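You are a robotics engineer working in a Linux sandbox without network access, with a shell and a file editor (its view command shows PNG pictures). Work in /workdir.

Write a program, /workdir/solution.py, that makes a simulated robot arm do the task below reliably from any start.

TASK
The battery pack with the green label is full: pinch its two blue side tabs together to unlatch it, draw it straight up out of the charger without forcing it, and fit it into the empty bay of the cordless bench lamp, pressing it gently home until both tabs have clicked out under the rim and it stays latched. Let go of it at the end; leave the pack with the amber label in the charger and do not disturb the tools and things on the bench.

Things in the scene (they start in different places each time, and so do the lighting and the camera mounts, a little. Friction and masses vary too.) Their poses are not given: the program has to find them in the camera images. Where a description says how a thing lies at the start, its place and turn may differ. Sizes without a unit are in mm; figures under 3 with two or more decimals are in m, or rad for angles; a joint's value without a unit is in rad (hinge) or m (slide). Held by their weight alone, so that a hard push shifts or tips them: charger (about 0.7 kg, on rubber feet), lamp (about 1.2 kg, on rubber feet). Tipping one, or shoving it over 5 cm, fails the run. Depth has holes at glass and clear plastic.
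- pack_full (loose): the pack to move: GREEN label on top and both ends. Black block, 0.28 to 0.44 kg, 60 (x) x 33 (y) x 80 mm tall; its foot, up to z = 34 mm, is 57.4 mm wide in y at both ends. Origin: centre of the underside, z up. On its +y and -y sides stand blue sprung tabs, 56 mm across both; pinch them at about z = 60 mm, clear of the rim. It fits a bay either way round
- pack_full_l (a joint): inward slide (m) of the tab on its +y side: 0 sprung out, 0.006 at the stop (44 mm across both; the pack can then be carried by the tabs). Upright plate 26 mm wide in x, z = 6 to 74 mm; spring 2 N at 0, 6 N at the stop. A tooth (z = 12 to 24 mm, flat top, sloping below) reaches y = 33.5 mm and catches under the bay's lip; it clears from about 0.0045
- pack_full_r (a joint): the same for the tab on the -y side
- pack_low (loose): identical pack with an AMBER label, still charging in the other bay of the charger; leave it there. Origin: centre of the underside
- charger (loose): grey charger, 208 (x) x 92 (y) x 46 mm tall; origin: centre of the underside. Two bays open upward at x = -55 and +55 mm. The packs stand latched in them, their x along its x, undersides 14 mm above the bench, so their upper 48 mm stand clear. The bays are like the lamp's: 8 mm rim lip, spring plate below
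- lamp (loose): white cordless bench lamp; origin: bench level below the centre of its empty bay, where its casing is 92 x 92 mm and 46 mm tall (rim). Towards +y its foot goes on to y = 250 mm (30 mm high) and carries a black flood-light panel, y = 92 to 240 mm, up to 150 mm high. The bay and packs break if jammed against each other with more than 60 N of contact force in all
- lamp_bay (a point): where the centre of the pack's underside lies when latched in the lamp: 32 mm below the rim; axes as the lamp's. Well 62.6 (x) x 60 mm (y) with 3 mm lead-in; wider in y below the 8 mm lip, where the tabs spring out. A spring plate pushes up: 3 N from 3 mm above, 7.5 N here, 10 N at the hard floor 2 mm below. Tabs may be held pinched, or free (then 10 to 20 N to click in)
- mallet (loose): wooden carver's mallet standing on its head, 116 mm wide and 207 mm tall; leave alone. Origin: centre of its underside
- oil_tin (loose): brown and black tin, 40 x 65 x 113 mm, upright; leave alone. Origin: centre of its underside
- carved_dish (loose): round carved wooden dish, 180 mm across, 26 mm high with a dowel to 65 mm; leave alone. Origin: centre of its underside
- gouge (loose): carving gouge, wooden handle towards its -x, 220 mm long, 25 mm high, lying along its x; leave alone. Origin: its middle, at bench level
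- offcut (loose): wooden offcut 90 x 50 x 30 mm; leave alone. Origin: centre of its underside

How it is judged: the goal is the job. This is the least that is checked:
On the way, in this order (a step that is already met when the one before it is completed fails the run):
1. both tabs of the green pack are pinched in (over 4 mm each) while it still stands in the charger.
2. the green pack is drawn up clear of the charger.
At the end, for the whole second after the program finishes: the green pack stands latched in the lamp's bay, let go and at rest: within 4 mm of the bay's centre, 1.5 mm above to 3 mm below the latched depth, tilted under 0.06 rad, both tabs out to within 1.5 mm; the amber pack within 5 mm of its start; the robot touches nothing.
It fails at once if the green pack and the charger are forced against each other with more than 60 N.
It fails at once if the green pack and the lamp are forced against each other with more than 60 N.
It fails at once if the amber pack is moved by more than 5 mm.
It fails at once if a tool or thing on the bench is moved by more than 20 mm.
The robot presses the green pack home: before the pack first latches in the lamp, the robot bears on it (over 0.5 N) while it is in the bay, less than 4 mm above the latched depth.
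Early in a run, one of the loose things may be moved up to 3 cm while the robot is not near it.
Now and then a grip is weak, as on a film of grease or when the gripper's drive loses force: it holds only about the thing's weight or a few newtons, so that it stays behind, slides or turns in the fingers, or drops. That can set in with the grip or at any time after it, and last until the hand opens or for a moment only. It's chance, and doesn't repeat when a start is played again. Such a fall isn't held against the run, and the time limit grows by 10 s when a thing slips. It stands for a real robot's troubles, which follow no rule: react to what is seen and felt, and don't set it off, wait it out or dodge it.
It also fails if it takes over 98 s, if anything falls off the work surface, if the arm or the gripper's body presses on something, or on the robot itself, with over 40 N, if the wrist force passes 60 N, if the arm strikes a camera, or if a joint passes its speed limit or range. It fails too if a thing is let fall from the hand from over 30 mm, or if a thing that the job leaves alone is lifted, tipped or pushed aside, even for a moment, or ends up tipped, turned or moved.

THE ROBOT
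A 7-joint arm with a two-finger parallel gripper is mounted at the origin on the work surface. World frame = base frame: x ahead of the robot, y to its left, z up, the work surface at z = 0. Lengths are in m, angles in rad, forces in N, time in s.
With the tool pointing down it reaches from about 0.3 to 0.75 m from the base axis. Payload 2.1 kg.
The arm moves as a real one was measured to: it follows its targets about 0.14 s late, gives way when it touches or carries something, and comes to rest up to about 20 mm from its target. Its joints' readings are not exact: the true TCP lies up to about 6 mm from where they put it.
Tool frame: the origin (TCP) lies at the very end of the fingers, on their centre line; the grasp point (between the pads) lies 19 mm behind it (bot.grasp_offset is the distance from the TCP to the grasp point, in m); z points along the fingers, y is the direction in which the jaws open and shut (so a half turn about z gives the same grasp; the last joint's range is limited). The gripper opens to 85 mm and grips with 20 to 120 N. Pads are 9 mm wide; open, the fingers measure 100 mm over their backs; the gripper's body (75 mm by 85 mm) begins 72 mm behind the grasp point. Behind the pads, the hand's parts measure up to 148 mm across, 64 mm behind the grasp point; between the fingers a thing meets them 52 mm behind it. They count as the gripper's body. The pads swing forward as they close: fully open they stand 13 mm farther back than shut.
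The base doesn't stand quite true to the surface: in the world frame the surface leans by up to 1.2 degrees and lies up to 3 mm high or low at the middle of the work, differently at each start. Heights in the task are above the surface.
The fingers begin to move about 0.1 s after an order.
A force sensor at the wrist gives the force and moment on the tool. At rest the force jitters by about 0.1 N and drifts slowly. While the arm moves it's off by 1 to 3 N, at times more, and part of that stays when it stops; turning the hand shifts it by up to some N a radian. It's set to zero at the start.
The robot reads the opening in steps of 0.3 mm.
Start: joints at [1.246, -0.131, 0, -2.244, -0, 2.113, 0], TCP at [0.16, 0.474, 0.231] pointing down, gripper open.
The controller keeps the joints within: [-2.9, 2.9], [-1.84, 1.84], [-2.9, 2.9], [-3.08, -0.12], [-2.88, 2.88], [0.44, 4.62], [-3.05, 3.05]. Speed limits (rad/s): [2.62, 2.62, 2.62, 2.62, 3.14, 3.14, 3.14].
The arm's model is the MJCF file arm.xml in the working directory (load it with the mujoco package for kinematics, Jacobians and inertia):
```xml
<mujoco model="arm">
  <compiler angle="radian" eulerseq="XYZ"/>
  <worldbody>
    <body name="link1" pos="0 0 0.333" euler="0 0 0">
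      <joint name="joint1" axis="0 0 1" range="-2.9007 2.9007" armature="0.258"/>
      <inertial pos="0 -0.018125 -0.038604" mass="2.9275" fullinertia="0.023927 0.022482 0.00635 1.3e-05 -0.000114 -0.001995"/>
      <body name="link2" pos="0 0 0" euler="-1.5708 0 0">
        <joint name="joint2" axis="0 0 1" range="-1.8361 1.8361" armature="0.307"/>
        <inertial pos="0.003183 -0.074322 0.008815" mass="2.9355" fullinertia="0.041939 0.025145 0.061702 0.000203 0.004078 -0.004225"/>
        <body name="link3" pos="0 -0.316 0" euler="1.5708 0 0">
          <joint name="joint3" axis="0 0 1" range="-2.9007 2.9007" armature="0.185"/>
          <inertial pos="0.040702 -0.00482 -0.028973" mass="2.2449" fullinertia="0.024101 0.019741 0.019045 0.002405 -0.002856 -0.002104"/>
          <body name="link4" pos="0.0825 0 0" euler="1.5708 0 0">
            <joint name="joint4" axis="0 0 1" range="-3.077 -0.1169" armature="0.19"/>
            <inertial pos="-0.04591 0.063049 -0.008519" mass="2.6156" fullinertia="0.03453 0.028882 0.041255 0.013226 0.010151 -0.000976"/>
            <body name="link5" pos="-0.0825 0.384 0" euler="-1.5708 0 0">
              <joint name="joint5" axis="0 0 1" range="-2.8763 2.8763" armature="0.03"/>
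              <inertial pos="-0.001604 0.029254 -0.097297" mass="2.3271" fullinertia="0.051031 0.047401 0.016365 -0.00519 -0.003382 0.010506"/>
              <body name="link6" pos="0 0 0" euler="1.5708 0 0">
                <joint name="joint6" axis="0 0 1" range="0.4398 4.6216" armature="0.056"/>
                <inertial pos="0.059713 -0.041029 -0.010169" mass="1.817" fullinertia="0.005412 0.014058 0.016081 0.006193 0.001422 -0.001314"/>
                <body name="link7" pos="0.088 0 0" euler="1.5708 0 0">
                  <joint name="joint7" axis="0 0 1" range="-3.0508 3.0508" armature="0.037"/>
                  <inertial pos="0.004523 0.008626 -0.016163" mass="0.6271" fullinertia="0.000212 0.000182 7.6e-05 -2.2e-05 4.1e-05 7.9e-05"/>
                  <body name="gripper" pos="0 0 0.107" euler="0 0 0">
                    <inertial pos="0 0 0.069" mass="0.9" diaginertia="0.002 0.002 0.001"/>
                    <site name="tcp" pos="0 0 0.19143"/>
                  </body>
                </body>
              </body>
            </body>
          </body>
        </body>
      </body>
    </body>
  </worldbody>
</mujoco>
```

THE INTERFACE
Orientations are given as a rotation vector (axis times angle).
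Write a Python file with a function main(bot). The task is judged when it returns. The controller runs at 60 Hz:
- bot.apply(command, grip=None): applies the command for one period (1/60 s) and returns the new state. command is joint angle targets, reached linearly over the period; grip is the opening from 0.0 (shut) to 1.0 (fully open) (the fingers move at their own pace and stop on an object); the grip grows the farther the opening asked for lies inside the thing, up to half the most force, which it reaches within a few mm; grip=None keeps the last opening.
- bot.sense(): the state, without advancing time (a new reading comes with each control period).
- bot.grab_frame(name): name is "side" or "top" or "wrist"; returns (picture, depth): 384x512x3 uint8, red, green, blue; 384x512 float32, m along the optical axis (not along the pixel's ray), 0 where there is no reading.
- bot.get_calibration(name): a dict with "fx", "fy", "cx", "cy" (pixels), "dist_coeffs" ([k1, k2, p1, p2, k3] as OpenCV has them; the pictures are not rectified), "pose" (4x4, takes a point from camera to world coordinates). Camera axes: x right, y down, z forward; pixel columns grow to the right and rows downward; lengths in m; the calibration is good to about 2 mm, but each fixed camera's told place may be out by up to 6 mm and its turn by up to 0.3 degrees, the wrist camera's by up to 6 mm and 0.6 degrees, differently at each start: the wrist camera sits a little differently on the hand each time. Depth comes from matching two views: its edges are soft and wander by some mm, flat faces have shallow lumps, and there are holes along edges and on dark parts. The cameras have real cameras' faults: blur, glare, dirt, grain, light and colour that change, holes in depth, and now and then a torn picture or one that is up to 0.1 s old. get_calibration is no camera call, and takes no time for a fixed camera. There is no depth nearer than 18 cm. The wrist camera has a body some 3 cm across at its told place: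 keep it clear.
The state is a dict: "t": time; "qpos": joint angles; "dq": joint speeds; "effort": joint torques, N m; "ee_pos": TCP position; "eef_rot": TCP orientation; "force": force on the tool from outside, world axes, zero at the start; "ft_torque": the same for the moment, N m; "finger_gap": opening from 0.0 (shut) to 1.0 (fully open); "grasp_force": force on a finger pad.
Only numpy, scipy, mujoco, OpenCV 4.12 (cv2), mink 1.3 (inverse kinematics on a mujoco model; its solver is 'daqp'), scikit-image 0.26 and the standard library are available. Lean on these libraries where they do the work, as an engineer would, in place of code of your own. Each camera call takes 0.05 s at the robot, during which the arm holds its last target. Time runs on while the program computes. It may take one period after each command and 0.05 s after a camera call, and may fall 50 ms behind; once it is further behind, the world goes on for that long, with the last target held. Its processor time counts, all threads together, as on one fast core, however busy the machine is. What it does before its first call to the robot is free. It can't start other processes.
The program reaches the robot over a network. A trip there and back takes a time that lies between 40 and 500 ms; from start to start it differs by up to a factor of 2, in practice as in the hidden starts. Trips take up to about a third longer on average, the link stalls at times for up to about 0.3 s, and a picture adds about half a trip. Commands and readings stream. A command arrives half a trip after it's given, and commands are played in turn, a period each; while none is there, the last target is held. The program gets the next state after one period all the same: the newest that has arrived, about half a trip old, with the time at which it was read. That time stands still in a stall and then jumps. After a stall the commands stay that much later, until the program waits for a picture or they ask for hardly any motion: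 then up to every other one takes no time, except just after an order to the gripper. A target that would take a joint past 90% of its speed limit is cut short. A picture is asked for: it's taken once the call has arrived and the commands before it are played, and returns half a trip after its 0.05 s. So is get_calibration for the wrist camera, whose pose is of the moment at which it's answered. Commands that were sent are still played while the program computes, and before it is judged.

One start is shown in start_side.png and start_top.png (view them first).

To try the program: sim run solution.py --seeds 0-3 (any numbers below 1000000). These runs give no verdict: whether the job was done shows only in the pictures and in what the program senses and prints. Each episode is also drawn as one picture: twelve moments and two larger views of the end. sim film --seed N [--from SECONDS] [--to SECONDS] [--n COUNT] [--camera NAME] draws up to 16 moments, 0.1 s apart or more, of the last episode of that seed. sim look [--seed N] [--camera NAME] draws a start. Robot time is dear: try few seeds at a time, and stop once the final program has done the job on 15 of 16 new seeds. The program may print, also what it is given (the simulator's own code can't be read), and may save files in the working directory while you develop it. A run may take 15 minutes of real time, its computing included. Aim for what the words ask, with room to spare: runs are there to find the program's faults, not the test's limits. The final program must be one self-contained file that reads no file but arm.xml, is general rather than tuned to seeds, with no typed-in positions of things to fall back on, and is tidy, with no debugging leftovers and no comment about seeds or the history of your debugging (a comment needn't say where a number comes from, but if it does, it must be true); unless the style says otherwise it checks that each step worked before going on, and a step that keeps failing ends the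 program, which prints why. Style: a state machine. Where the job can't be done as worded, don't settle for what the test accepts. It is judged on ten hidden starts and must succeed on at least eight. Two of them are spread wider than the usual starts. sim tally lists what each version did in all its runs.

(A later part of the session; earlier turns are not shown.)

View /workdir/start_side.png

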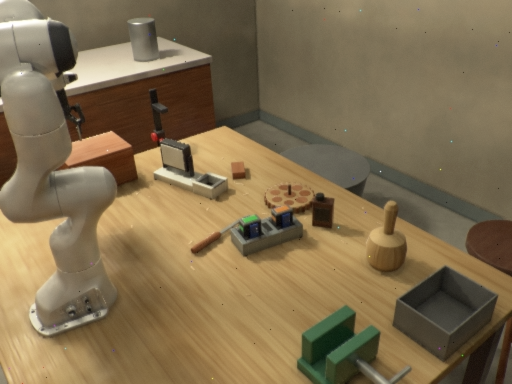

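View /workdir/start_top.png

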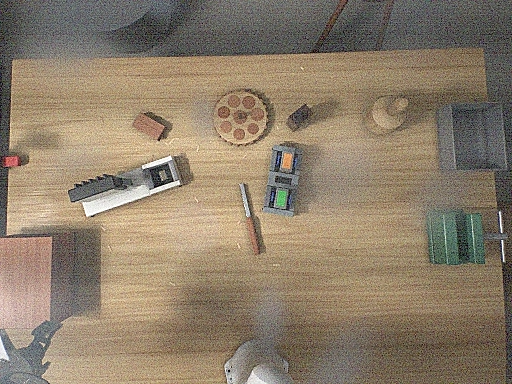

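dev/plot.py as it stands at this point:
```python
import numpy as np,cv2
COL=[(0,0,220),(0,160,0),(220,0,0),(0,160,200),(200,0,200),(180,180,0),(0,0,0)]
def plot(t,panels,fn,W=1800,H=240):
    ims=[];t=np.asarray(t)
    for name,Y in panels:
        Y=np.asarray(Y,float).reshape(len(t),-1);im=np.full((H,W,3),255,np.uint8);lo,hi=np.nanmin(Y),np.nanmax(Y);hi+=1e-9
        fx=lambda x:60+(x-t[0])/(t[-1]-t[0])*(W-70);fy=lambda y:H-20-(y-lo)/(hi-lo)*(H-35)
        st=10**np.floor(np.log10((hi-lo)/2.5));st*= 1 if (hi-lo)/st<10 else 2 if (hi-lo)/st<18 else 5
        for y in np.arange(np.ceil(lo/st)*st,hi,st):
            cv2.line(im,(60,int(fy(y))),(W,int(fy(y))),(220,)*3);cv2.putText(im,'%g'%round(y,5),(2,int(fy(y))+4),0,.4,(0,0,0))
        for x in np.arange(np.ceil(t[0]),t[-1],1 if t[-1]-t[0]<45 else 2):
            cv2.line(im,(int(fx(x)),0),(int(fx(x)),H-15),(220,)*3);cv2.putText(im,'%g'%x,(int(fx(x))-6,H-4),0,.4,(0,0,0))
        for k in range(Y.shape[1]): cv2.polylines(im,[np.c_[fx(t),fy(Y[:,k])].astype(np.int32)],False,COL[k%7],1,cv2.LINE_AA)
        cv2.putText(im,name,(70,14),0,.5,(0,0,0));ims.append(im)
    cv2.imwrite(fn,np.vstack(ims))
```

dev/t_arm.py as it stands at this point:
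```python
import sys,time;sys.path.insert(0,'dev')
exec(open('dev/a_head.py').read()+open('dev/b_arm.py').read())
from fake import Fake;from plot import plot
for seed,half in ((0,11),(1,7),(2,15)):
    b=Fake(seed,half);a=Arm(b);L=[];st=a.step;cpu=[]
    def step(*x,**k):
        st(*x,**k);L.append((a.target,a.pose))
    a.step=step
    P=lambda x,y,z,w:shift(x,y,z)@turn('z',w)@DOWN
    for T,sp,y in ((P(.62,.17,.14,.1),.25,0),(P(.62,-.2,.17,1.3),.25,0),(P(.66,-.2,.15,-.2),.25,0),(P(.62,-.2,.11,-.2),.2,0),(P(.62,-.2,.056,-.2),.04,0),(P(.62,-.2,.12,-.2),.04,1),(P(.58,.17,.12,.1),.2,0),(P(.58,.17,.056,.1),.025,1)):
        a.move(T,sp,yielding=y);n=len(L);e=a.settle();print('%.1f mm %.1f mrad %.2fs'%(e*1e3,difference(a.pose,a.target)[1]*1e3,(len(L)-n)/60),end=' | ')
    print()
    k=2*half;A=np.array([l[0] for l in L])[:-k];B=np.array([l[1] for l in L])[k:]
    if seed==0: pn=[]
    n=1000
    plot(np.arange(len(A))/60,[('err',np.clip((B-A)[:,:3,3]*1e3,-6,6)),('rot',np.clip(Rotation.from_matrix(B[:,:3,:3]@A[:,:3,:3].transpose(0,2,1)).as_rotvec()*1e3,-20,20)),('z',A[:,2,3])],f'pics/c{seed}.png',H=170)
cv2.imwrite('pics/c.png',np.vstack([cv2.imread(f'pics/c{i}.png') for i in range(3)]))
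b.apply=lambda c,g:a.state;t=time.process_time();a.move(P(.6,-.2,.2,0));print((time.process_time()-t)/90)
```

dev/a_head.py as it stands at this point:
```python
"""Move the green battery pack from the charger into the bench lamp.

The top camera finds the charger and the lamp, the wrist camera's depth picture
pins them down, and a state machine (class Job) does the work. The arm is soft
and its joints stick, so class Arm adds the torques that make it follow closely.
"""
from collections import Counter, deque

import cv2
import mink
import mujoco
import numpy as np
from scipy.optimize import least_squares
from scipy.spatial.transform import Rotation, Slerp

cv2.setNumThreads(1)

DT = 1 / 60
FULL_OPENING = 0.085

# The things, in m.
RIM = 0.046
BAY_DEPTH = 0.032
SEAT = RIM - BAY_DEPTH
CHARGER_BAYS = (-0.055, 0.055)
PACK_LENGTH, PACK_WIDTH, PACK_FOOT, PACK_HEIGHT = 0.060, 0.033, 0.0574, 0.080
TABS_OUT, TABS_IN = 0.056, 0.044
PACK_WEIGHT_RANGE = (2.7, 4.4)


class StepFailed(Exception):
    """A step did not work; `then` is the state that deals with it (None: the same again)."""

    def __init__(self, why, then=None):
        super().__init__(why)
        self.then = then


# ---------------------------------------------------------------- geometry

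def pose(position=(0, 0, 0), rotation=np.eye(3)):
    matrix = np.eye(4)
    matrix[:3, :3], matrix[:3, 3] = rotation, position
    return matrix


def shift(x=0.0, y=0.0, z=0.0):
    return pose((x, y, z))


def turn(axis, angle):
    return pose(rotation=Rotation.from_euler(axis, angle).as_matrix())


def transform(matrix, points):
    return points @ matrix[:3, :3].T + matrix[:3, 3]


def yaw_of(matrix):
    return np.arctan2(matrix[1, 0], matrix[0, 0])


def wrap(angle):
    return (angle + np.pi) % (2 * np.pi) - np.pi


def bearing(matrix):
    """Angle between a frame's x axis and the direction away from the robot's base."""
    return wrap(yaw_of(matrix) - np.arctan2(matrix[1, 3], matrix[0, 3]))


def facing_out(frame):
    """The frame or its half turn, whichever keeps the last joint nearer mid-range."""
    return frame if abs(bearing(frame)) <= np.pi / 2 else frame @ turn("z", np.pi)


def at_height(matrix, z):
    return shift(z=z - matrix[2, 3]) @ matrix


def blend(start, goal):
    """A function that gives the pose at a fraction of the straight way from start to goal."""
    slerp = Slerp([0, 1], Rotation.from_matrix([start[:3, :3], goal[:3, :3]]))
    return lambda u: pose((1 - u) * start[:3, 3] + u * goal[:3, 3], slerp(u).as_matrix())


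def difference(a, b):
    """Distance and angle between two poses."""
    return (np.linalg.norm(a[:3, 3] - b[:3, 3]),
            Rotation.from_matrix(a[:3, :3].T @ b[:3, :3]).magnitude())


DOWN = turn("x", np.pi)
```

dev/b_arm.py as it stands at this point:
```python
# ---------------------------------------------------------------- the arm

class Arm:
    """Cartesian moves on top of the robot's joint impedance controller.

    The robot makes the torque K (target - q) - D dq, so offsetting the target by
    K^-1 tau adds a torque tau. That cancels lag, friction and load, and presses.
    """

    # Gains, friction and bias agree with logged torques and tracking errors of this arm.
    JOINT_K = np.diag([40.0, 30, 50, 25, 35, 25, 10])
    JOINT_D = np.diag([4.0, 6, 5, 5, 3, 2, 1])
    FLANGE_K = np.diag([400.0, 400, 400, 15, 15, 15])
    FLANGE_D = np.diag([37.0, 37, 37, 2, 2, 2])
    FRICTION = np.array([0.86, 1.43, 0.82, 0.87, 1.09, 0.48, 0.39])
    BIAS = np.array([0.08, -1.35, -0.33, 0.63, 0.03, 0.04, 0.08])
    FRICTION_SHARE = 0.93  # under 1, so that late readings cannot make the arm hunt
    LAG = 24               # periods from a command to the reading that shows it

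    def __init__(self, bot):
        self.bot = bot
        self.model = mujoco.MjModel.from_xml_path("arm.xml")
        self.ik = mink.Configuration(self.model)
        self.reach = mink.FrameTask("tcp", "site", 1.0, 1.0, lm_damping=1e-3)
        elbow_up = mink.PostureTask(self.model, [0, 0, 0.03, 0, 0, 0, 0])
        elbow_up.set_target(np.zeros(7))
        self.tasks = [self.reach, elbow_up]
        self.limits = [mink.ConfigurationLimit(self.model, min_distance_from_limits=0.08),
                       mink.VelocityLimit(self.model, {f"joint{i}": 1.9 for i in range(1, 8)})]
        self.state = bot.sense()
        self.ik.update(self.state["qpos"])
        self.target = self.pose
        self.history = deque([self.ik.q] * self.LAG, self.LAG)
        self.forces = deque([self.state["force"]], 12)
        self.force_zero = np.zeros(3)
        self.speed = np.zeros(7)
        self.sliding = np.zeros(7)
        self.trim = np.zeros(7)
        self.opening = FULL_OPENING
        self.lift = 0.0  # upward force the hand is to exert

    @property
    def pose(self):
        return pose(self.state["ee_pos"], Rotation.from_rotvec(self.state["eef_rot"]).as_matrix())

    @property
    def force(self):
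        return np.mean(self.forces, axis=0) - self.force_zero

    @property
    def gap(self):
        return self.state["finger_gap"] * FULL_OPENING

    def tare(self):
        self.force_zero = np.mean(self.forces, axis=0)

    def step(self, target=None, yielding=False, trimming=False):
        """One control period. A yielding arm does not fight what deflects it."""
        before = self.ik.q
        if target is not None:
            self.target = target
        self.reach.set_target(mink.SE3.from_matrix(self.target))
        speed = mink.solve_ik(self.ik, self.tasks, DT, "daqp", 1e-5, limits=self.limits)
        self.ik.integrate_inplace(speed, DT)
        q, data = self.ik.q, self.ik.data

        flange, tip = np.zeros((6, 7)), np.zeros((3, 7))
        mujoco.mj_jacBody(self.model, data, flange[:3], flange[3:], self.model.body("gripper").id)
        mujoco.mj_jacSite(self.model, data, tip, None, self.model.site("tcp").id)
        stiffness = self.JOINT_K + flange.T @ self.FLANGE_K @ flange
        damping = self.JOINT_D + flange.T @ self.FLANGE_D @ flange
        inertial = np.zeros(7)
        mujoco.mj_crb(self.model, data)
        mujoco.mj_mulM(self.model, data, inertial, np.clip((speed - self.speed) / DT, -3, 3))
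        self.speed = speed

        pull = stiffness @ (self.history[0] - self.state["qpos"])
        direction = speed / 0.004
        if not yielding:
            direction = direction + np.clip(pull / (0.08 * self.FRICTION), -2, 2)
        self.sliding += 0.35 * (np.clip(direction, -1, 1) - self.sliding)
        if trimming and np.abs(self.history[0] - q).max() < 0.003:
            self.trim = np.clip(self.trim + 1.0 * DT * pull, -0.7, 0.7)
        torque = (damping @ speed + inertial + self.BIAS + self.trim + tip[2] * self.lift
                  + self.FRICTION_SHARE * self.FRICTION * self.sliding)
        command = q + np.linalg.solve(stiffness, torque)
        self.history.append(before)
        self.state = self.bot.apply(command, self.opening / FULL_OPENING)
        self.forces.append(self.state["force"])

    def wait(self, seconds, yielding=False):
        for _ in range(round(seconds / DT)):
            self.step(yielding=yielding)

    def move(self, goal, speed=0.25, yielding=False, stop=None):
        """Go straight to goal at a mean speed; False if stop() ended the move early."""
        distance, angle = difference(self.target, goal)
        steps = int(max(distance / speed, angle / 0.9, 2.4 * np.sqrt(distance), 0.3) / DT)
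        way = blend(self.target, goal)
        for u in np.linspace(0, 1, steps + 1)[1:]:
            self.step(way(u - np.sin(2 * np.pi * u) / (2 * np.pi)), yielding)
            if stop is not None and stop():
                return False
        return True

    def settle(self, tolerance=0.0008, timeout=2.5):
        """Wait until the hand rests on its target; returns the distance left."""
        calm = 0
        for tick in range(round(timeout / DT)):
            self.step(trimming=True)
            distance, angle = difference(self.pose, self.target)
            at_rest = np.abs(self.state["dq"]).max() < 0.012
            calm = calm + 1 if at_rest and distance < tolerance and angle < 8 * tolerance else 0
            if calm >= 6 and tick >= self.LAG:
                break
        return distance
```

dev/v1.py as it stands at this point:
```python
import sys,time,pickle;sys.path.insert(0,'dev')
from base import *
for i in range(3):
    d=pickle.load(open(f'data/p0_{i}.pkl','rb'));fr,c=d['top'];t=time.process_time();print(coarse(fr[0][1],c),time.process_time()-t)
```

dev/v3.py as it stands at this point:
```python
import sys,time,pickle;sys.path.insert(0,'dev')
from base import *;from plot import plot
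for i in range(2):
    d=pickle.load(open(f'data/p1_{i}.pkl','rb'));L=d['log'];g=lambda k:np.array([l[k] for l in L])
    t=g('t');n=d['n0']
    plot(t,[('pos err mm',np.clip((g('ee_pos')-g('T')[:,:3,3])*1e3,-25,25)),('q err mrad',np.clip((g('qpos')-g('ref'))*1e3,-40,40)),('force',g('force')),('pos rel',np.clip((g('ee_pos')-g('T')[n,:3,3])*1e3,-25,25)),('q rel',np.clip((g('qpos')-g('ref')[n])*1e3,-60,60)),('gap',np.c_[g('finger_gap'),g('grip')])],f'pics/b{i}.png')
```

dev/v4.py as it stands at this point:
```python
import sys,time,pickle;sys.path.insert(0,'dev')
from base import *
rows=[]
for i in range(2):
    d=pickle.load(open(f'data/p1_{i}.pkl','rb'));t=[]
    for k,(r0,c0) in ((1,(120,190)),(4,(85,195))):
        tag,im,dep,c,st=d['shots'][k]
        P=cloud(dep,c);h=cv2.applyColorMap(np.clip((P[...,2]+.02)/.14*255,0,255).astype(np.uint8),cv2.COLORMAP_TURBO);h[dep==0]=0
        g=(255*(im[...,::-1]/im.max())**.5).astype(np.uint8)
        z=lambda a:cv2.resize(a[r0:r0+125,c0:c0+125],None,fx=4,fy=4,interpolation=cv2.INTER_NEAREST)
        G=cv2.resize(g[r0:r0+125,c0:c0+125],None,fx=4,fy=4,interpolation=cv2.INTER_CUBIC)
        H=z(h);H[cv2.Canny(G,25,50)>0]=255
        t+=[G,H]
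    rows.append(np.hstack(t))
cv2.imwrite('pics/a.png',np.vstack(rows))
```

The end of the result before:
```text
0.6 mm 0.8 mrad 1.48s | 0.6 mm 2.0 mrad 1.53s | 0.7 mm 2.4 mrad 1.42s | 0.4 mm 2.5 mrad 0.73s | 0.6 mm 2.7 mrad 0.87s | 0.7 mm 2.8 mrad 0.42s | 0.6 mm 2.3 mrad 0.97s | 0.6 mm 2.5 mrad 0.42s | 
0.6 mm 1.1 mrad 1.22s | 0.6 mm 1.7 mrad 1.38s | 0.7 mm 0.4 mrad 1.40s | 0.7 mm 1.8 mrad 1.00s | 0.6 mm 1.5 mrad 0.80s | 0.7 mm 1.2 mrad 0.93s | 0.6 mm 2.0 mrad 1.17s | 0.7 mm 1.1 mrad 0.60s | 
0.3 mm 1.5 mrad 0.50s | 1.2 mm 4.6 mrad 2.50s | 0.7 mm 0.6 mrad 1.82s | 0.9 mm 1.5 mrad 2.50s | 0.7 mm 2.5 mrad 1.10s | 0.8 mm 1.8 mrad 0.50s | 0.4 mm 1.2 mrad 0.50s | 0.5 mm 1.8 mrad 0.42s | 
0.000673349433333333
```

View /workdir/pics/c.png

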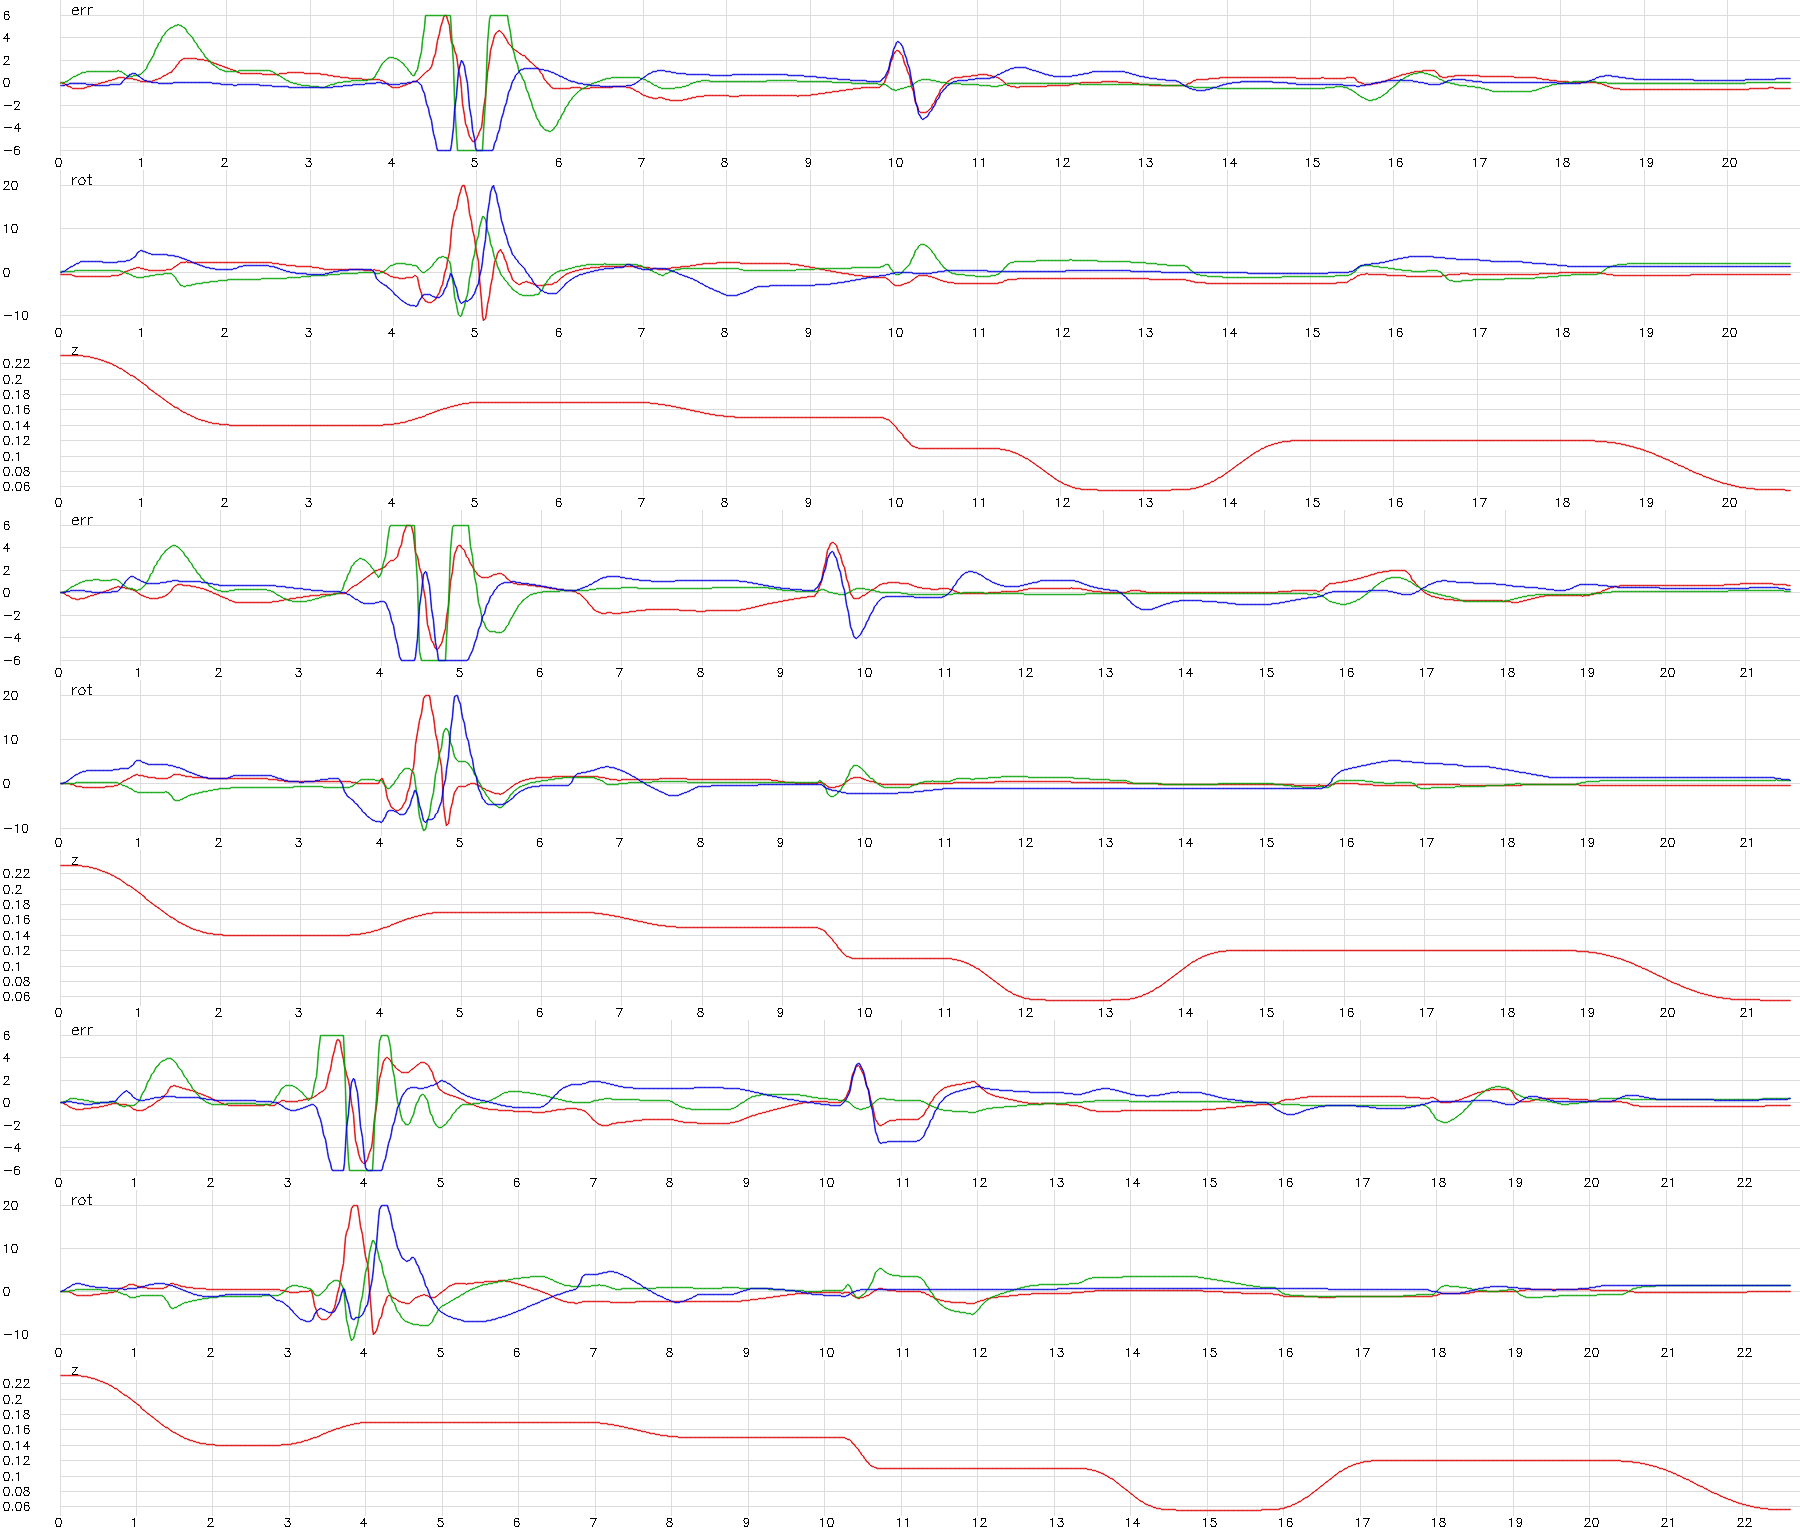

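```bash
cd /workdir; python - <<'E'
p='dev/a_head.py';s=open(p).read()
a=s.index('def blend');b=s.index('def difference')
s=s[:a]+'''def blend(start, goal):
    """A function that gives the pose at a fraction of the straight way from start to goal.

    The hand turns the way round that keeps the last joint within its range.
    """
    yaws = np.array([np.arctan2(end[1, 3], end[0, 3]) + bearing(end) for end in (start, goal)])
    tilts = Slerp([0, 1], Rotation.from_matrix(
        [(turn("z", -yaw) @ end)[:3, :3] for yaw, end in zip(yaws, (start, goal))]))

    def way(u):
        rotation = Rotation.from_euler("z", yaws @ [1 - u, u]) * tilts(u)
        return pose((1 - u) * start[:3, 3] + u * goal[:3, 3], rotation.as_matrix())
    return way


'''+s[b:]
open(p,'w').write(s)
p='dev/b_arm.py';s=open(p).read()
s=s.replace('''        steps = int(max(distance / speed, angle / 0.9, 2.4 * np.sqrt(distance), 0.3) / DT)
''','''        angle = max(angle, abs(bearing(goal) - bearing(self.target)))
        steps = int(max(distance / speed, angle / 0.95, 3 * np.sqrt(distance), 0.3) / DT)
''').replace(': 1.9 for',': 2.2 for')
open(p,'w').write(s)
E
cat > dev/c_see.py <<'E'
# ---------------------------------------------------------------- seeing

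class Shape:
    """A thing seen from above. A box is (x0, x1, y0, y1, height) in the thing's frame."""

    def __init__(self, name, boxes, outlines, yaw_period):
        self.name = name
        self.boxes = boxes        # laid over each other; height None: anything
        self.outlines = outlines  # flat faces whose edges stand out in depth
        self.yaw_period = yaw_period


CHARGER = Shape(
    "charger",
    [(-0.104, 0.104, -0.046, 0.046, RIM)]
    + [(x - 0.033, x + 0.033, -0.030, 0.030, None) for x in CHARGER_BAYS]
    + [(x - 0.028, x + 0.028, -0.016, 0.016, SEAT + PACK_HEIGHT) for x in CHARGER_BAYS],
    [(-0.104, 0.104, -0.046, 0.046, RIM)], np.pi)
LAMP = Shape(
    "lamp",
    [(-0.046, 0.046, -0.046, 0.250, 0.030), (-0.046, 0.046, -0.046, 0.046, RIM),
     (-0.033, 0.033, -0.032, 0.032, None), (-0.026, 0.026, -0.025, 0.025, SEAT),
     (-0.030, 0.030, 0.085, 0.247, None), (-0.010, 0.010, 0.100, 0.232, 0.150)],
    [(-0.046, 0.046, -0.046, 0.046, RIM), (-0.046, 0.046, 0.046, 0.250, 0.030)], 2 * np.pi)

HEIGHT_CLASSES = [0.020, 0.066, 0.115]  # bench | casing | pack | taller
CELL = 0.004


def box_distance(points, box):
    """Signed distance of points in the plane from a box's outline."""
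    beyond = np.maximum([box[0], box[2]] - points, points - [box[1], box[3]])
    return np.linalg.norm(np.maximum(beyond, 0), axis=-1) + np.minimum(beyond.max(axis=-1), 0)


def into(place, points):
    """Points of the plane in the frame place = (x, y, yaw)."""
    c, s = np.cos(place[2]), np.sin(place[2])
    return (points - place[:2]) @ np.array([[c, -s], [s, c]])


def camera_rays(calibration):
    """For each pixel, the point in the camera's frame at depth 1."""
    c = calibration
    matrix = np.array([[c["fx"], 0, c["cx"]], [0, c["fy"], c["cy"]], [0, 0, 1]])
    pixels = np.dstack(np.meshgrid(np.arange(512.0), np.arange(384.0)))
    flat = cv2.undistortPoints(pixels.reshape(-1, 1, 2), matrix, np.asarray(c["dist_coeffs"]))
    return np.dstack([flat.reshape(384, 512, 2), np.ones((384, 512))])


class View:
    """A picture with its depth, in a frame (`bench`) that lies in the bench as seen in it."""

    def __init__(self, picture, depth, rays, camera):
        self.picture, self.rays, self.camera = picture, rays, camera
        self.valid = depth > 0
        world = transform(camera, rays * depth[..., None])
        self.bench = self.fit_bench(world[::4, ::4][self.valid[::4, ::4]])
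        local = transform(np.linalg.inv(self.bench), world)
        self.xy, self.height = local[..., :2], local[..., 2]

    def fit_bench(self, points):
        near = np.linalg.norm(points[:, :2] - self.camera[:2, 3], axis=1) < 0.3 + 0.2 * self.camera[2, 3]
        points = points[near & (np.abs(points[:, 2]) < 0.03)]
        if len(points) < 300:
            raise StepFailed("the bench is not in the depth picture")
        design = np.c_[points[:, :2], np.ones(len(points))]
        plane = np.array([0, 0, np.median(points[:, 2])])
        for share in (80, 80, 70, 70):
            error = np.abs(design @ plane - points[:, 2])
            keep = error <= np.percentile(error, share)
            plane = np.linalg.lstsq(design[keep], points[keep, 2], rcond=None)[0]
        return shift(z=plane[2]) @ turn("xy", [np.arctan(plane[1]), -np.arctan(plane[0])])

    def frame(self, place, z=0.0):
        return self.bench @ shift(place[0], place[1], z) @ turn("z", place[2])

    def place(self, frame):
        local = np.linalg.inv(self.bench) @ frame
        return np.array([local[0, 3], local[1, 3], yaw_of(local)])

    def search(self, shape, centre, reach, yaws):
        """Template match on the height map; returns the best place and its score (1 at most)."""
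        middle = np.array([0, (shape.boxes[0][2] + shape.boxes[0][3]) / 2])
        half = round(0.175 / CELL)
        size = 2 * (np.round(np.asarray(reach) / CELL).astype(int) + half) + 1
        corner = np.asarray(centre) - size * CELL / 2
        cells = np.floor((self.xy[self.valid] - corner) / CELL).astype(int)
        inside = np.all((cells >= 0) & (cells < size), axis=1)
        heights = np.full(size, -1.0, np.float32)
        np.maximum.at(heights, tuple(cells[inside].T), self.height[self.valid][inside].astype(np.float32))
        classes = np.arange(len(HEIGHT_CLASSES) + 1)
        seen = (np.digitize(heights, HEIGHT_CLASSES)[..., None] == classes) & (heights > -1)[..., None]
        seen = seen.astype(np.float32)

        axis = np.arange(-half, half + 1) * CELL
        grid = np.dstack(np.meshgrid(axis, axis, indexing="ij")) + middle
        upright = np.zeros((len(axis), len(axis), len(classes)), np.float32)
        upright[box_distance(grid, shape.boxes[0]) < 0.02] = np.where(classes == 0, 1, -1)
        for box in shape.boxes:
            upright[box_distance(grid, box) < 0] = (
                0 if box[4] is None else np.where(classes == np.digitize(box[4], HEIGHT_CLASSES), 1, -1))
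        best = (-np.inf, None)
        for yaw in yaws:
            spin = cv2.getRotationMatrix2D((half, half), np.degrees(yaw), 1)
            template = cv2.warpAffine(upright, spin, upright.shape[:2])
            _, score, _, (j, i) = cv2.minMaxLoc(cv2.matchTemplate(seen, template, cv2.TM_CCORR))
            if score > best[0]:
                xy = corner + (np.array([i, j]) + half + 0.5) * CELL - into(np.array([0, 0, -yaw]), middle)
                best = (score, np.array([*xy, yaw]))
        return best[1], best[0] / np.count_nonzero(upright.any(axis=2))

    def face_edge(self, place, box):
        """Edge points of the flat face near a box's top, and that face's height."""
        region = self.valid & (np.abs(self.height - box[4]) < 0.008)
        region[region] = box_distance(into(place, self.xy[region]), box) < 0.012
        if region.sum() < 60:
            return np.zeros((0, 2)), box[4]
        level = np.median(self.height[region])
        face = (region & (np.abs(self.height - level) < 0.003)).astype(np.uint8)
        kernel = np.ones((3, 3), np.uint8)
        solid = cv2.morphologyEx(face, cv2.MORPH_CLOSE, kernel)
        blind = cv2.morphologyEx((~self.valid).astype(np.uint8), cv2.MORPH_OPEN, np.ones((17, 17), np.uint8))
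        edge = (face > 0) & (cv2.erode(solid, kernel) == 0) & (cv2.dilate(blind, np.ones((5, 5), np.uint8)) == 0)
        return self.xy[edge], level

    def fit(self, outlines, place):
        """Refine a place on depth edges: the place, the first face's height and the edge points that agree."""
        for gates in ((0.010, 0.005), (0.003, 0.002)):
            faces = [self.face_edge(place, box) for box in outlines]
            for gate in gates:
                edges = [edge[np.abs(box_distance(into(place, edge), box)) < gate]
                         for (edge, _), box in zip(faces, outlines)]
                count = sum(map(len, edges))
                if count < 30:
                    return place, faces[0][1], 0

                def errors(p):
                    distances = [box_distance(into(p, edge), box) for edge, box in zip(edges, outlines)]
                    return np.concatenate(distances) + 0.0005  # edge pixels lie just inside the outline
                place = least_squares(errors, place, loss="cauchy", f_scale=gate / 3,
                                      x_scale=[1, 1, 10], xtol=1e-5, ftol=1e-5).x
        return place, faces[0][1], count

    def greenness(self):
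        """Per pixel, from -1 to 1: positive on the green label, negative on amber and wood."""
        red, green, blue = cv2.split(cv2.GaussianBlur(self.picture.astype(np.float32), (0, 0), 0.8))
        return (green - np.maximum(red, blue)) / (green + np.maximum(red, blue) + 12)


E
cat > dev/t_see.py <<'E'
import sys,time,pickle;sys.path.insert(0,'dev')
exec(open('dev/a_head.py').read()+open('dev/c_see.py').read())
np.set_printoptions(precision=1,suppress=True,linewidth=160)
for i in range(3):
    d=pickle.load(open(f'data/p0_{i}.pkl','rb'));fr,c=d['top'];t=time.process_time();v=View(*fr[0],camera_rays(c),c['pose'])
    for sh in (CHARGER,LAMP):
        p,s=v.search(sh,(.55,0),(.3,.55),np.arange(0,sh.yaw_period,np.radians(6)));print(sh.name,p*[1e3,1e3,57.3],round(s,2),time.process_time()-t)
for i in range(2):
    d=pickle.load(open(f'data/p1_{i}.pkl','rb'));ch,la,w=d['coarse']
    for tag,im,dep,c,st in d['shots']:
        t=time.process_time();v=View(im,dep,camera_rays(c),c['pose']);sh,g=(LAMP,la) if tag=='lamp' else (CHARGER,ch)
        mid=np.array(g[1:3])+(np.array([-np.sin(g[3]),np.cos(g[3])])*.102 if tag=='lamp' else 0)
        p,s=v.search(sh,mid,(.05,.05),g[3]+np.radians(np.arange(-21,22,3)));p2,lev,n=v.fit(sh.outlines,p);F=v.frame(p2,lev)
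        print(tag,p*[1e3,1e3,57.3],round(s,2),F[:3,3]*1e3,'yaw %.2f'%np.degrees(p2[2]),'lev %.1f'%(lev*1e3),n,'n',F[:2,2]*1e3,'%.2f'%(time.process_time()-t),end=' ')
        if tag!='lamp':
            for x in CHARGER_BAYS:
                q=v.place(F@shift(x));q2,l,n=v.fit([(-.03,.03,-.0165,.0165,.094)],q);print(np.r_[into(q,q2[:2])*1e3,np.degrees(q2[2]-q[2]),(l-lev)*1e3],n,end=' ')
        else:
            q2,l,n=v.fit(sh.outlines[:1],p2);print(np.r_[into(p2,q2[:2])*1e3,np.degrees(q2[2]-p2[2])],n,end='')
        print()
E
python dev/t_see.py
```

```text
charger [ 626. -212.  168.] 0.72 0.4979607770000001
lamp [574. 174.   0.] 0.71 1.475810431
charger [ 514. -224.  168.] 0.76 0.45077395499999984
lamp [431.2 216.2  12. ] 0.77 1.3196275930000003
charger [ 622. -144.   18.] 0.74 0.6261909449999994
lamp [602. 170.   0.] 0.64 1.6335842289999993
lamp [628.1 139.6 358. ] 0.62 [631.9 139.   45.6] yaw 358.55 lev 46.2 299 n [13.3  4.2] 0.17 [-0.3 -0.5  0.8] 164
lamp [628.1 139.6 358. ] 0.5 [631.2 138.3  46.4] yaw 358.49 lev 46.3 441 n [13.  6.] 0.13 [-0.1 -0.1  0.1] 250
lamp [628.1 139.6 358. ] 0.46 [630.9 138.4  46. ] yaw 358.42 lev 46.2 429 n [13.3  5.1] 0.16 [-0.1 -0.2 -0.1] 250
ch [ 626.5 -162.5   15. ] 0.65 [ 629.4 -161.2   46.7] yaw 15.87 lev 46.4 243 n [12.4  4.1] 0.14 [-2.1  0.1  0.4 48.5] 114 [ 0.1 -0.4 -1.  48.4] 110 
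ch [ 622.5 -166.5   12. ] 0.52 [ 629.  -161.5   46.9] yaw 15.61 lev 46.5 272 n [12.9  4.5] 0.17 [-1.8  0.5 -1.4 48.4] 158 [-0.4 -0.7 -1.5 48.3] 76 
ch [ 622.5 -166.5   12. ] 0.52 [ 629.  -161.5   47. ] yaw 15.72 lev 46.5 289 n [12.4  4.4] 0.17 [ 0.6  0.3 -0.  48.4] 161 [-0.4  0.1 -1.4 48.2] 103 
ch [ 626.5 -154.5   15. ] 0.63 [ 628.7 -152.9   46. ] yaw 15.24 lev 46.4 255 n [14.7 -0.9] 0.14 [-0.5 -1.4 -0.  48.6] 131 [-0.1 -1.2  0.1 48.5] 131 
ch [ 618.5 -162.5   15. ] 0.54 [ 621.3 -163.4   46.7] yaw 15.07 lev 46.4 210 n [16.7  5.9] 0.14 [-0.3  0.9 -0.  48.6] 124 [ 0.7  1.3  1.2 48.5] 110 
g [ 622.5 -162.5   15. ] 0.54 [ 628.9 -161.6   46.7] yaw 15.53 lev 46.6 232 n [12.8  4.3] 0.14 [ 0.2  0.9 -0.7 48.4] 149 [-0.3  3.7  0.1 48.5] 52 
g [ 622.5 -162.5   15. ] 0.54 [ 629.2 -161.7   46.7] yaw 15.34 lev 46.5 265 n [12.4  4.2] 0.15 [-0.2  0.1 -1.  48.4] 148 [ 0.   0.   0.  47.5] 0 
lamp [590.8 181.6   3. ] 0.67 [592.  181.6  46.6] yaw 2.29 lev 46.1 287 n [ -3.3 -17.3] 0.18 [ 0.3 -0.3 -0.8] 160
lamp [590.8 181.6   3. ] 0.56 [591.3 180.3  47.1] yaw 2.14 lev 46.2 479 n [ -4.3 -16.2] 0.15 [-0.4  0.2  0.6] 282
lamp [590.8 181.6   3. ] 0.52 [590.8 180.   46.8] yaw 2.24 lev 46.2 419 n [ -3.3 -16.7] 0.17 [-0.1 -0.  -0.1] 249
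ch [ 623.5 -216.5  167. ] 0.66 [ 626.  -218.4   42.6] yaw 168.32 lev 46.5 273 n [ -4.9 -15.2] 0.16 [ 1.2 -0.1 -0.9 48.3] 111 [ 1.5 -0.4 -0.9 48.3] 125 
ch [ 619.5 -216.5  167. ] 0.57 [ 625.5 -218.9   42.6] yaw 167.81 lev 46.4 322 n [ -4.9 -14.9] 0.17 [ 0.9  0.5 -2.2 48.4] 99 [ 1.8  0.1 -0.5 48.4] 179 
ch [ 619.5 -216.5  167. ] 0.56 [ 625.  -219.    42.6] yaw 167.95 lev 46.5 324 n [ -5.  -14.9] 0.15 [ 0.3 -0.3 -2.2 48.3] 101 [-0.4 -0.1 -0.2 48.3] 187 
ch [ 619.5 -212.5  167. ] 0.61 [ 620.9 -213.    41.9] yaw 168.01 lev 46.5 264 n [  1.  -12.7] 0.14 [ 0.9  1.3  0.5 48.5] 130 [ 1.4  1.4  0.3 48.3] 128 
ch [ 623.5 -224.5  170. ] 0.57 [ 621.7 -223.9   42.8] yaw 167.97 lev 46.4 253 n [ -9.3 -10.8] 0.14 [-0.7 -1.3 -0.5 48.3] 118 [ 0.7 -1.  -0.3 48.4] 129 
g [ 619.5 -216.5  167. ] 0.56 [ 625.6 -218.6   42.6] yaw 168.17 lev 46.5 267 n [ -4.9 -15.6] 0.12 [ 0.6  0.8 -1.2 48.5] 33 [-0.2 -0.3  0.2 48.3] 140 
g [ 619.5 -216.5  170. ] 0.56 [ 625.5 -218.9   42.5] yaw 168.02 lev 46.5 277 n [ -4.8 -15.6] 0.13 [ 0.8  0.3 -1.2 46.8] 47 [ 2.2 -0.4  0.5 48.3] 142
```

```bash
cd /workdir; sed -i 's/^CELL = 0.004/CELL = 0.005/' dev/c_see.py
cat >> dev/c_see.py <<'E'
class HeightMap:
    """What stands on the bench, for choosing how high to travel."""

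    CORNER, SIZE, STEP = np.array([0.15, -0.65]), (80, 130), 0.01
    MARGIN = 0.02

    def __init__(self):
        self.heights = np.zeros(self.SIZE)
        self.xy = self.CORNER + (np.dstack(np.indices(self.SIZE)) + 0.5) * self.STEP

    def update(self, view):
        use = view.valid & (view.height < 0.23) & (view.height > -0.02)
        world = transform(view.bench, np.c_[view.xy[use], view.height[use]])
        cells = np.floor((world[:, :2] - self.CORNER) / self.STEP).astype(int)
        inside = np.all((cells >= 0) & (cells < self.SIZE), axis=1)
        seen = np.full(self.SIZE, -1.0)
        np.maximum.at(seen, tuple(cells[inside].T), view.height[use][inside])
        # The wrist camera is too near to the tallest things to see their tops.
        fresh = (seen > -1) & ((self.heights < 0.165) | (seen > self.heights))
        self.heights[fresh] = seen[fresh]

    def flatten(self, frame, radius, height):
        near = np.linalg.norm(self.xy - frame[:2, 3], axis=2) < radius
        self.heights[near] = np.minimum(self.heights[near], height)

    def safe_height(self, hands, parts):
        """The lowest TCP height above the bench at which the parts clear everything at all these poses."""
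        standing = self.heights > 0.012
        xy, heights = self.xy[standing], self.heights[standing]
        needed = self.MARGIN - min(part[4] for part in parts)
        for hand in hands:
            local = into(np.array([*hand[:2, 3], yaw_of(hand)]), xy)
            for part in parts:
                below = heights[box_distance(local, part) < self.MARGIN]
                if len(below):
                    needed = max(needed, below.max() + self.MARGIN - part[4])
        return needed


E
cat > dev/d_job.py <<'E'
# ---------------------------------------------------------------- the job

GRIP_Z = 0.042        # TCP above the pack's underside; puts the grasp point near z = 60 mm
GRIP = shift(z=GRIP_Z) @ DOWN
APPROACH_OPENING = 0.076
PINCH_OPENING = 0.038
VIEW_HEIGHT = 0.17
VIEW_AHEAD = 0.04     # the hand stands past a thing so that the fingers do not hide it

# Boxes round the hand, with the height of each one's underside above the TCP.
OPEN_HAND = [(-0.012, 0.012, -0.050, 0.050, 0.0), (-0.038, 0.038, -0.074, 0.074, 0.05),
             (-0.090, 0.045, -0.050, 0.050, 0.145)]
LADEN_HAND = [(-0.030, 0.030, -0.032, 0.032, -GRIP_Z), (-0.038, 0.038, -0.066, 0.066, 0.05), OPEN_HAND[2]]


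class Job:
    """The state machine. Each state is a method that returns the next state."""

    ATTEMPTS = 3

    def __init__(self, bot):
        self.bot = bot
        self.arm = Arm(bot)
        self.map = HeightMap()
        wrist = bot.get_calibration("wrist")
        self.rays = camera_rays(wrist)
        self.mount = np.linalg.inv(self.arm.pose) @ wrist["pose"]
        self.bench = np.eye(4)
        self.charger = self.lamp = self.pack = None
        self.lamp_sighting = None
        self.grip = GRIP

    def run(self):
        failures = Counter()
        state = self.survey
        while state is not None:
            print(f"{self.arm.state['t']:5.1f} s  {state.__name__}")
            try:
                state = state()
            except StepFailed as failure:
                print(f"         failed: {failure}")
                failures[state.__name__] += 1
                if failures[state.__name__] >= self.ATTEMPTS:
                    print(f"Giving up: {state.__name__} keeps failing ({failure}).")
                    return
                state = failure.then or state
        print("Done: the green pack is latched in the lamp.")

    # ---- helpers

    def bench_z(self, frame):
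        return transform(self.bench, np.array([*frame[:2, 3], 0]))[2]

    def travel(self, goal, parts=OPEN_HAND, speed=0.25, stop=None):
        arm = self.arm
        way = blend(arm.target, goal)
        z = self.map.safe_height(map(way, np.linspace(0, 1, 30)), parts) + self.bench_z(goal)
        route = [at_height(end, z) for end in (arm.target, goal) if end[2, 3] < z - 0.002]
        if goal[2, 3] >= z - 0.002:
            route.append(goal)
        return all(arm.move(waypoint, speed, stop=stop) for waypoint in route)

    def look(self):
        self.arm.settle(tolerance=0.01)
        picture, depth = self.bot.grab_frame("wrist")
        self.arm.step()
        return View(picture, depth, self.rays, self.arm.pose @ self.mount)

    def locate(self, view, shape, guess):
        place = view.place(guess)
        middle = view.place(guess @ shift(y=(shape.boxes[0][2] + shape.boxes[0][3]) / 2))[:2]
        place, score = view.search(shape, middle, (0.07, 0.07), place[2] + np.radians(np.arange(-24, 25, 4)))
        place, rim, support = view.fit(shape.outlines, place)
        print(shape.name, score, support, view.frame(place, rim - RIM)[:3, 3], place[2])
        if score < 0.3 or support < 100:
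            raise StepFailed(f"the {shape.name} is not clear in the wrist picture")
        return view.frame(place, rim - RIM)

    def sight(self, shape, guess, viewpoint):
        self.travel(guess @ viewpoint @ shift(x=VIEW_AHEAD, z=VIEW_HEIGHT) @ DOWN)
        view = self.look()
        self.map.update(view)
        return view, self.locate(view, shape, guess)

    def remount(self, sighting, mount):
        view, frame = sighting
        hand = view.camera @ np.linalg.inv(view.mount)
        return hand @ mount @ np.linalg.inv(view.camera) @ frame

    def holding(self):
        return abs(self.arm.gap - TABS_IN) < 0.003

    # ---- states

    def survey(self):
        calibration = self.bot.get_calibration("top")
        view = View(*self.bot.grab_frame("top"), camera_rays(calibration), calibration["pose"])
        found = []
        for shape in (CHARGER, LAMP):
            place, score = view.search(shape, (0.55, 0), (0.3, 0.55), np.arange(0, shape.yaw_period, np.pi / 24))
            print(shape.name, place, score)
            if score < 0.45:
                raise StepFailed(f"no {shape.name} in the top picture")
            found.append(view.frame(place))
        self.charger, self.lamp = facing_out(found[0]), found[1]
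        self.bench = view.bench
        self.map.update(view)
        self.map.flatten(self.arm.pose, 0.13, 0.15)
        return self.sight_lamp

    def sight_lamp(self):
        viewpoint = np.linalg.inv(self.lamp) @ facing_out(self.lamp)
        view, lamp = self.sight(LAMP, self.lamp, viewpoint)
        off_centre = difference(lamp, self.lamp)[0] > 0.02
        self.lamp = lamp
        if off_centre:
            view, self.lamp = self.sight(LAMP, self.lamp, viewpoint)
        self.lamp_sighting = (self.arm.pose, np.linalg.inv(view.camera) @ self.lamp)
        return self.sight_charger

    def sight_charger(self):
        across = turn("z", -np.copysign(np.pi / 2, bearing(self.charger)))
        view, self.charger = self.sight(CHARGER, self.charger, across)
        sightings = [(self.arm.pose, np.linalg.inv(view.camera) @ self.charger)]
        green, colours = view.greenness(), []
        for x in CHARGER_BAYS:
            local = into(view.place(self.charger @ shift(x)), view.xy)
            top = view.valid & (view.height > 0.085) & (box_distance(local, (-0.018, 0.018, -0.009, 0.009)) < 0)
            colours.append(np.median(green[top]) if top.any() else 0.0)
        print(colours)
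        bay = shift(CHARGER_BAYS[np.argmax(colours)])
        view, self.charger = self.sight(CHARGER, self.charger, bay)
        sightings.append((self.arm.pose, np.linalg.inv(view.camera) @ self.charger))

        def corrected(p):
            return pose(self.mount[:3, 3] + [p[0], p[1], 0], turn("xy", p[2:])[:3, :3] @ self.mount[:3, :3])

        def disagreement(p):
            a, b = (hand @ corrected(p) @ thing for hand, thing in sightings)
            return (a - b)[:2, 2:].ravel()
        p = least_squares(disagreement, np.zeros(4)).x
        print('mount', p)
        self.mount = corrected(p)
        self.charger, self.lamp = (hand @ self.mount @ thing for hand, thing in (sightings[1], self.lamp_sighting))
        self.pack = self.charger @ bay @ shift(z=SEAT)
        return self.pinch

    def pinch(self):
        arm = self.arm
        arm.opening = APPROACH_OPENING
        arm.move(self.pack @ shift(z=PACK_HEIGHT - GRIP_Z + 0.008) @ GRIP)
        print(arm.settle(0.0015))
        arm.tare()
        if not arm.move(self.pack @ GRIP, 0.035, stop=lambda: np.linalg.norm(arm.force) > 5):
            raise StepFailed("touch")
        print(arm.settle())
        arm.tare()
        for opening in np.linspace(0.064, PINCH_OPENING, 120):
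            arm.opening = opening
            arm.step(yielding=True)
        arm.wait(0.7, yielding=True)
        print(arm.gap, arm.state["grasp_force"], arm.force, (np.linalg.inv(self.pack) @ arm.pose)[:3, 3])
        if not self.holding():
            raise StepFailed("gap")
        self.map.flatten(self.pack, 0.05, RIM)
        self.look()
        return self.draw

    def draw(self):
        arm = self.arm
        arm.lift = np.mean(PACK_WEIGHT_RANGE)
        if not arm.move(self.pack @ shift(z=BAY_DEPTH + 0.02) @ GRIP, 0.03, yielding=True, stop=lambda: arm.force[2] < -15):
            raise StepFailed("stuck")
        self.look()
        print(arm.force, arm.gap)
        arm.lift = np.clip(-arm.force[2], *PACK_WEIGHT_RANGE)
        return self.carry

    def carry(self):
        arm = self.arm
        bay = facing_out(self.lamp) @ shift(z=SEAT)
        self.travel(bay @ shift(z=BAY_DEPTH + 0.02) @ GRIP, LADEN_HAND, 0.17)
        self.look()
        arm.move(bay @ shift(z=BAY_DEPTH + 0.01) @ GRIP)
        print(arm.settle())
        self.look()
        return self.insert

    def insert(self):
        arm = self.arm
        bay = facing_out(self.lamp) @ shift(z=SEAT)
        arm.tare()
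        arm.move(bay @ shift(z=-0.002) @ GRIP, 0.018, yielding=True, stop=lambda: arm.force[2] > 12)
        for lift in np.linspace(arm.lift, -10, 60):
            arm.lift = lift
            arm.step(yielding=True)
        arm.wait(0.8, yielding=True)
        print(arm.force, (np.linalg.inv(bay) @ arm.pose)[:3, 3])
        self.look()
        for opening in np.linspace(TABS_IN, 0.064, 120):
            arm.opening = opening
            arm.lift = min(0, arm.lift + 0.15 * (opening > 0.047))
            arm.step(yielding=True)
        arm.opening = APPROACH_OPENING
        arm.wait(0.6, yielding=True)
        self.look()
        arm.move(bay @ shift(z=0.1) @ GRIP, 0.08)
        self.travel(bay @ shift(x=VIEW_AHEAD, z=0.13) @ DOWN)
        self.look()
        return None


def main(bot):
    Job(bot).run()
E
cat > dev/rec.py <<'E'


_main = main
class _Rec:
    def __init__(s, bot): s.b = bot; s.log = []; s.shots = []; s.job = None; s.hook = None
    def __getattr__(s, k): return getattr(s.b, k)
    def apply(s, c, g=None):
        if s.hook: c, g = s.hook(s, c, g)
        st = s.b.apply(c, g); a = s.job.arm
        s.log.append(dict(st, cmd=c, grip=g, T=a.target, lift=a.lift, trim=a.trim, f=a.force)); return st
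    def grab_frame(s, n):
        f = s.b.grab_frame(n); st = s.b.sense()
        s.shots.append(dict(name=n, im=f[0], dep=f[1], st=st, mount=s.job.mount, lamp=s.job.lamp, charger=s.job.charger, pack=s.job.pack, cal=s.b.get_calibration(n) if n != 'wrist' else None)); return f
def main(bot):
    import pickle, os, traceback
    np.set_printoptions(precision=4, suppress=True)
    r = _Rec(bot); r.hook = globals().get('_hook'); r.job = Job(r)
    name = '/workdir/data/r_%s.pkl' % os.urandom(3).hex(); print(name)
    try: r.job.run()
    finally: pickle.dump(dict(log=r.log, shots=r.shots, rays=r.job.rays, map=r.job.map.heights), open(name, 'wb'))
E
cat > dev/build.sh <<'E'
cd /workdir; cat dev/a_head.py dev/b_arm.py dev/c_see.py dev/d_job.py > solution.py; cat solution.py dev/rec.py $1 > dev/try.py
E
cat > dev/show.py <<'E'
import sys,pickle;sys.path.insert(0,'dev')
exec(open('solution.py').read());from plot import plot
d=pickle.load(open(f'data/r_{sys.argv[1]}.pkl','rb'));L=d['log']
t0,t1=(float(sys.argv[2]),float(sys.argv[3])) if len(sys.argv)>2 else (0,999)
g=lambda k:np.array([l[k] for l in L]);t=g('t');T=g('T');T=T[np.maximum(np.arange(len(T))-22,0)];k=(t>t0)&(t<t1)
R=Rotation.from_rotvec(g('eef_rot')).as_matrix()
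e=np.einsum('nji,nj->ni',T[:,:3,:3],g('ee_pos')-T[:,:3,3])*[1e3,-1e3,-1e3]
plot(t[k],[(n,y[k]) for n,y in [('err mm (tool xy, up)',np.clip(e,-8,8)),('rot mrad',np.clip(Rotation.from_matrix(T[:,:3,:3].transpose(0,2,1)@R).as_rotvec()*1e3,-30,30)),('z',np.c_[g('ee_pos')[:,2],T[:,2,3]]*1e3),('force',np.c_[g('force'),g('lift')]),('torque',g('ft_torque')),('gap',np.clip(np.c_[g('finger_gap'),g('grip')]*85,34,66)),('grasp',np.minimum(g('grasp_force'),70)),('grasp',np.minimum(g('grasp_force'),10))]],'pics/b.png',H=190)
t=[]
for s in d['shots']:
    if not t0<s['st']['t']<t1: continue
    if s['name']=='wrist': c=pose(s['st']['ee_pos'],Rotation.from_rotvec(s['st']['eef_rot']).as_matrix())@s['mount'];rays=d['rays']
    else: c=s['cal']['pose'];rays=camera_rays(s['cal'])
    P=transform(c,rays*s['dep'][...,None]);h=cv2.applyColorMap(np.clip((P[...,2]+.02)/.14*255,0,255).astype(np.uint8),cv2.COLORMAP_TURBO);h[s['dep']==0]=0
    im=(255*(s['im'][...,::-1]/255)**.6).astype(np.uint8);cv2.putText(im,'%.1f'%s['st']['t'],(100,70),0,.7,(255,255,255),2)
    t.append(np.hstack([im[40:340,90:420],h[40:340,90:420]]))
while len(t)%3: t.append(t[0]*0)
if t: cv2.imwrite('pics/a.png',np.vstack([np.hstack(t[k:k+3]) for k in range(0,len(t),3)]))
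E
sh dev/build.sh; sim run dev/try.py --seeds 2
```

```text
seed 2: ran (30.08 s, 0.69 s of it while the program computed)
  peaks (forces smoothed over 0.04 s; joint_speed as a share of its limit): {'wrist_N': 5.94, 'joint_speed': 0.6}
  printed:
    /workdir/data/r_da58f8.pkl
      0.0 s  survey
    charger [ 0.63   -0.215   2.8798] 0.7387616624257846
    lamp [0.575 0.178 0.   ] 0.6938221317040054
      0.0 s  sight_lamp
    lamp 0.6164290563475899 329 [0.5914 0.1823 0.0002] 0.03981560561917759
      4.5 s  sight_charger
    charger 0.680598627014419 292 [ 0.6195 -0.2219 -0.0051] -0.2081221597712435
    [np.float32(0.45566735), np.float32(-0.40171373)]
    charger 0.6372008190203562 253 [ 0.625  -0.2169 -0.0049] -0.20694227916030558
    mount [-0.0051 -0.0006 -0.0045  0.0001]
     10.5 s  pinch
    0.001429097067834182
    0.0007442547388920151
    0.03872576112412178 32.936121225357056 [-2.6275  0.646   5.258 ] [ 0.0009 -0.001   0.0451]
             failed: gap
     17.0 s  pinch
    0.0007109758153046849
    0.0004636891517819062
    0.03872576112412178 35.68315029144287 [-0.7992 -0.9155  3.1863] [-0.0003 -0.0009  0.0417]
             failed: gap
     22.7 s  pinch
    0.0010121435588153563
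    0.00027124421346414476
    0.03872576112412178 35.19643843173981 [-1.6111 -0.6606  3.4112] [-0.0001 -0.001   0.0423]
             failed: gap
    Giving up: pinch keeps failing (gap).
seed 2 drawn, picture: /workdir/pics/film_6_2.png
1 run
```

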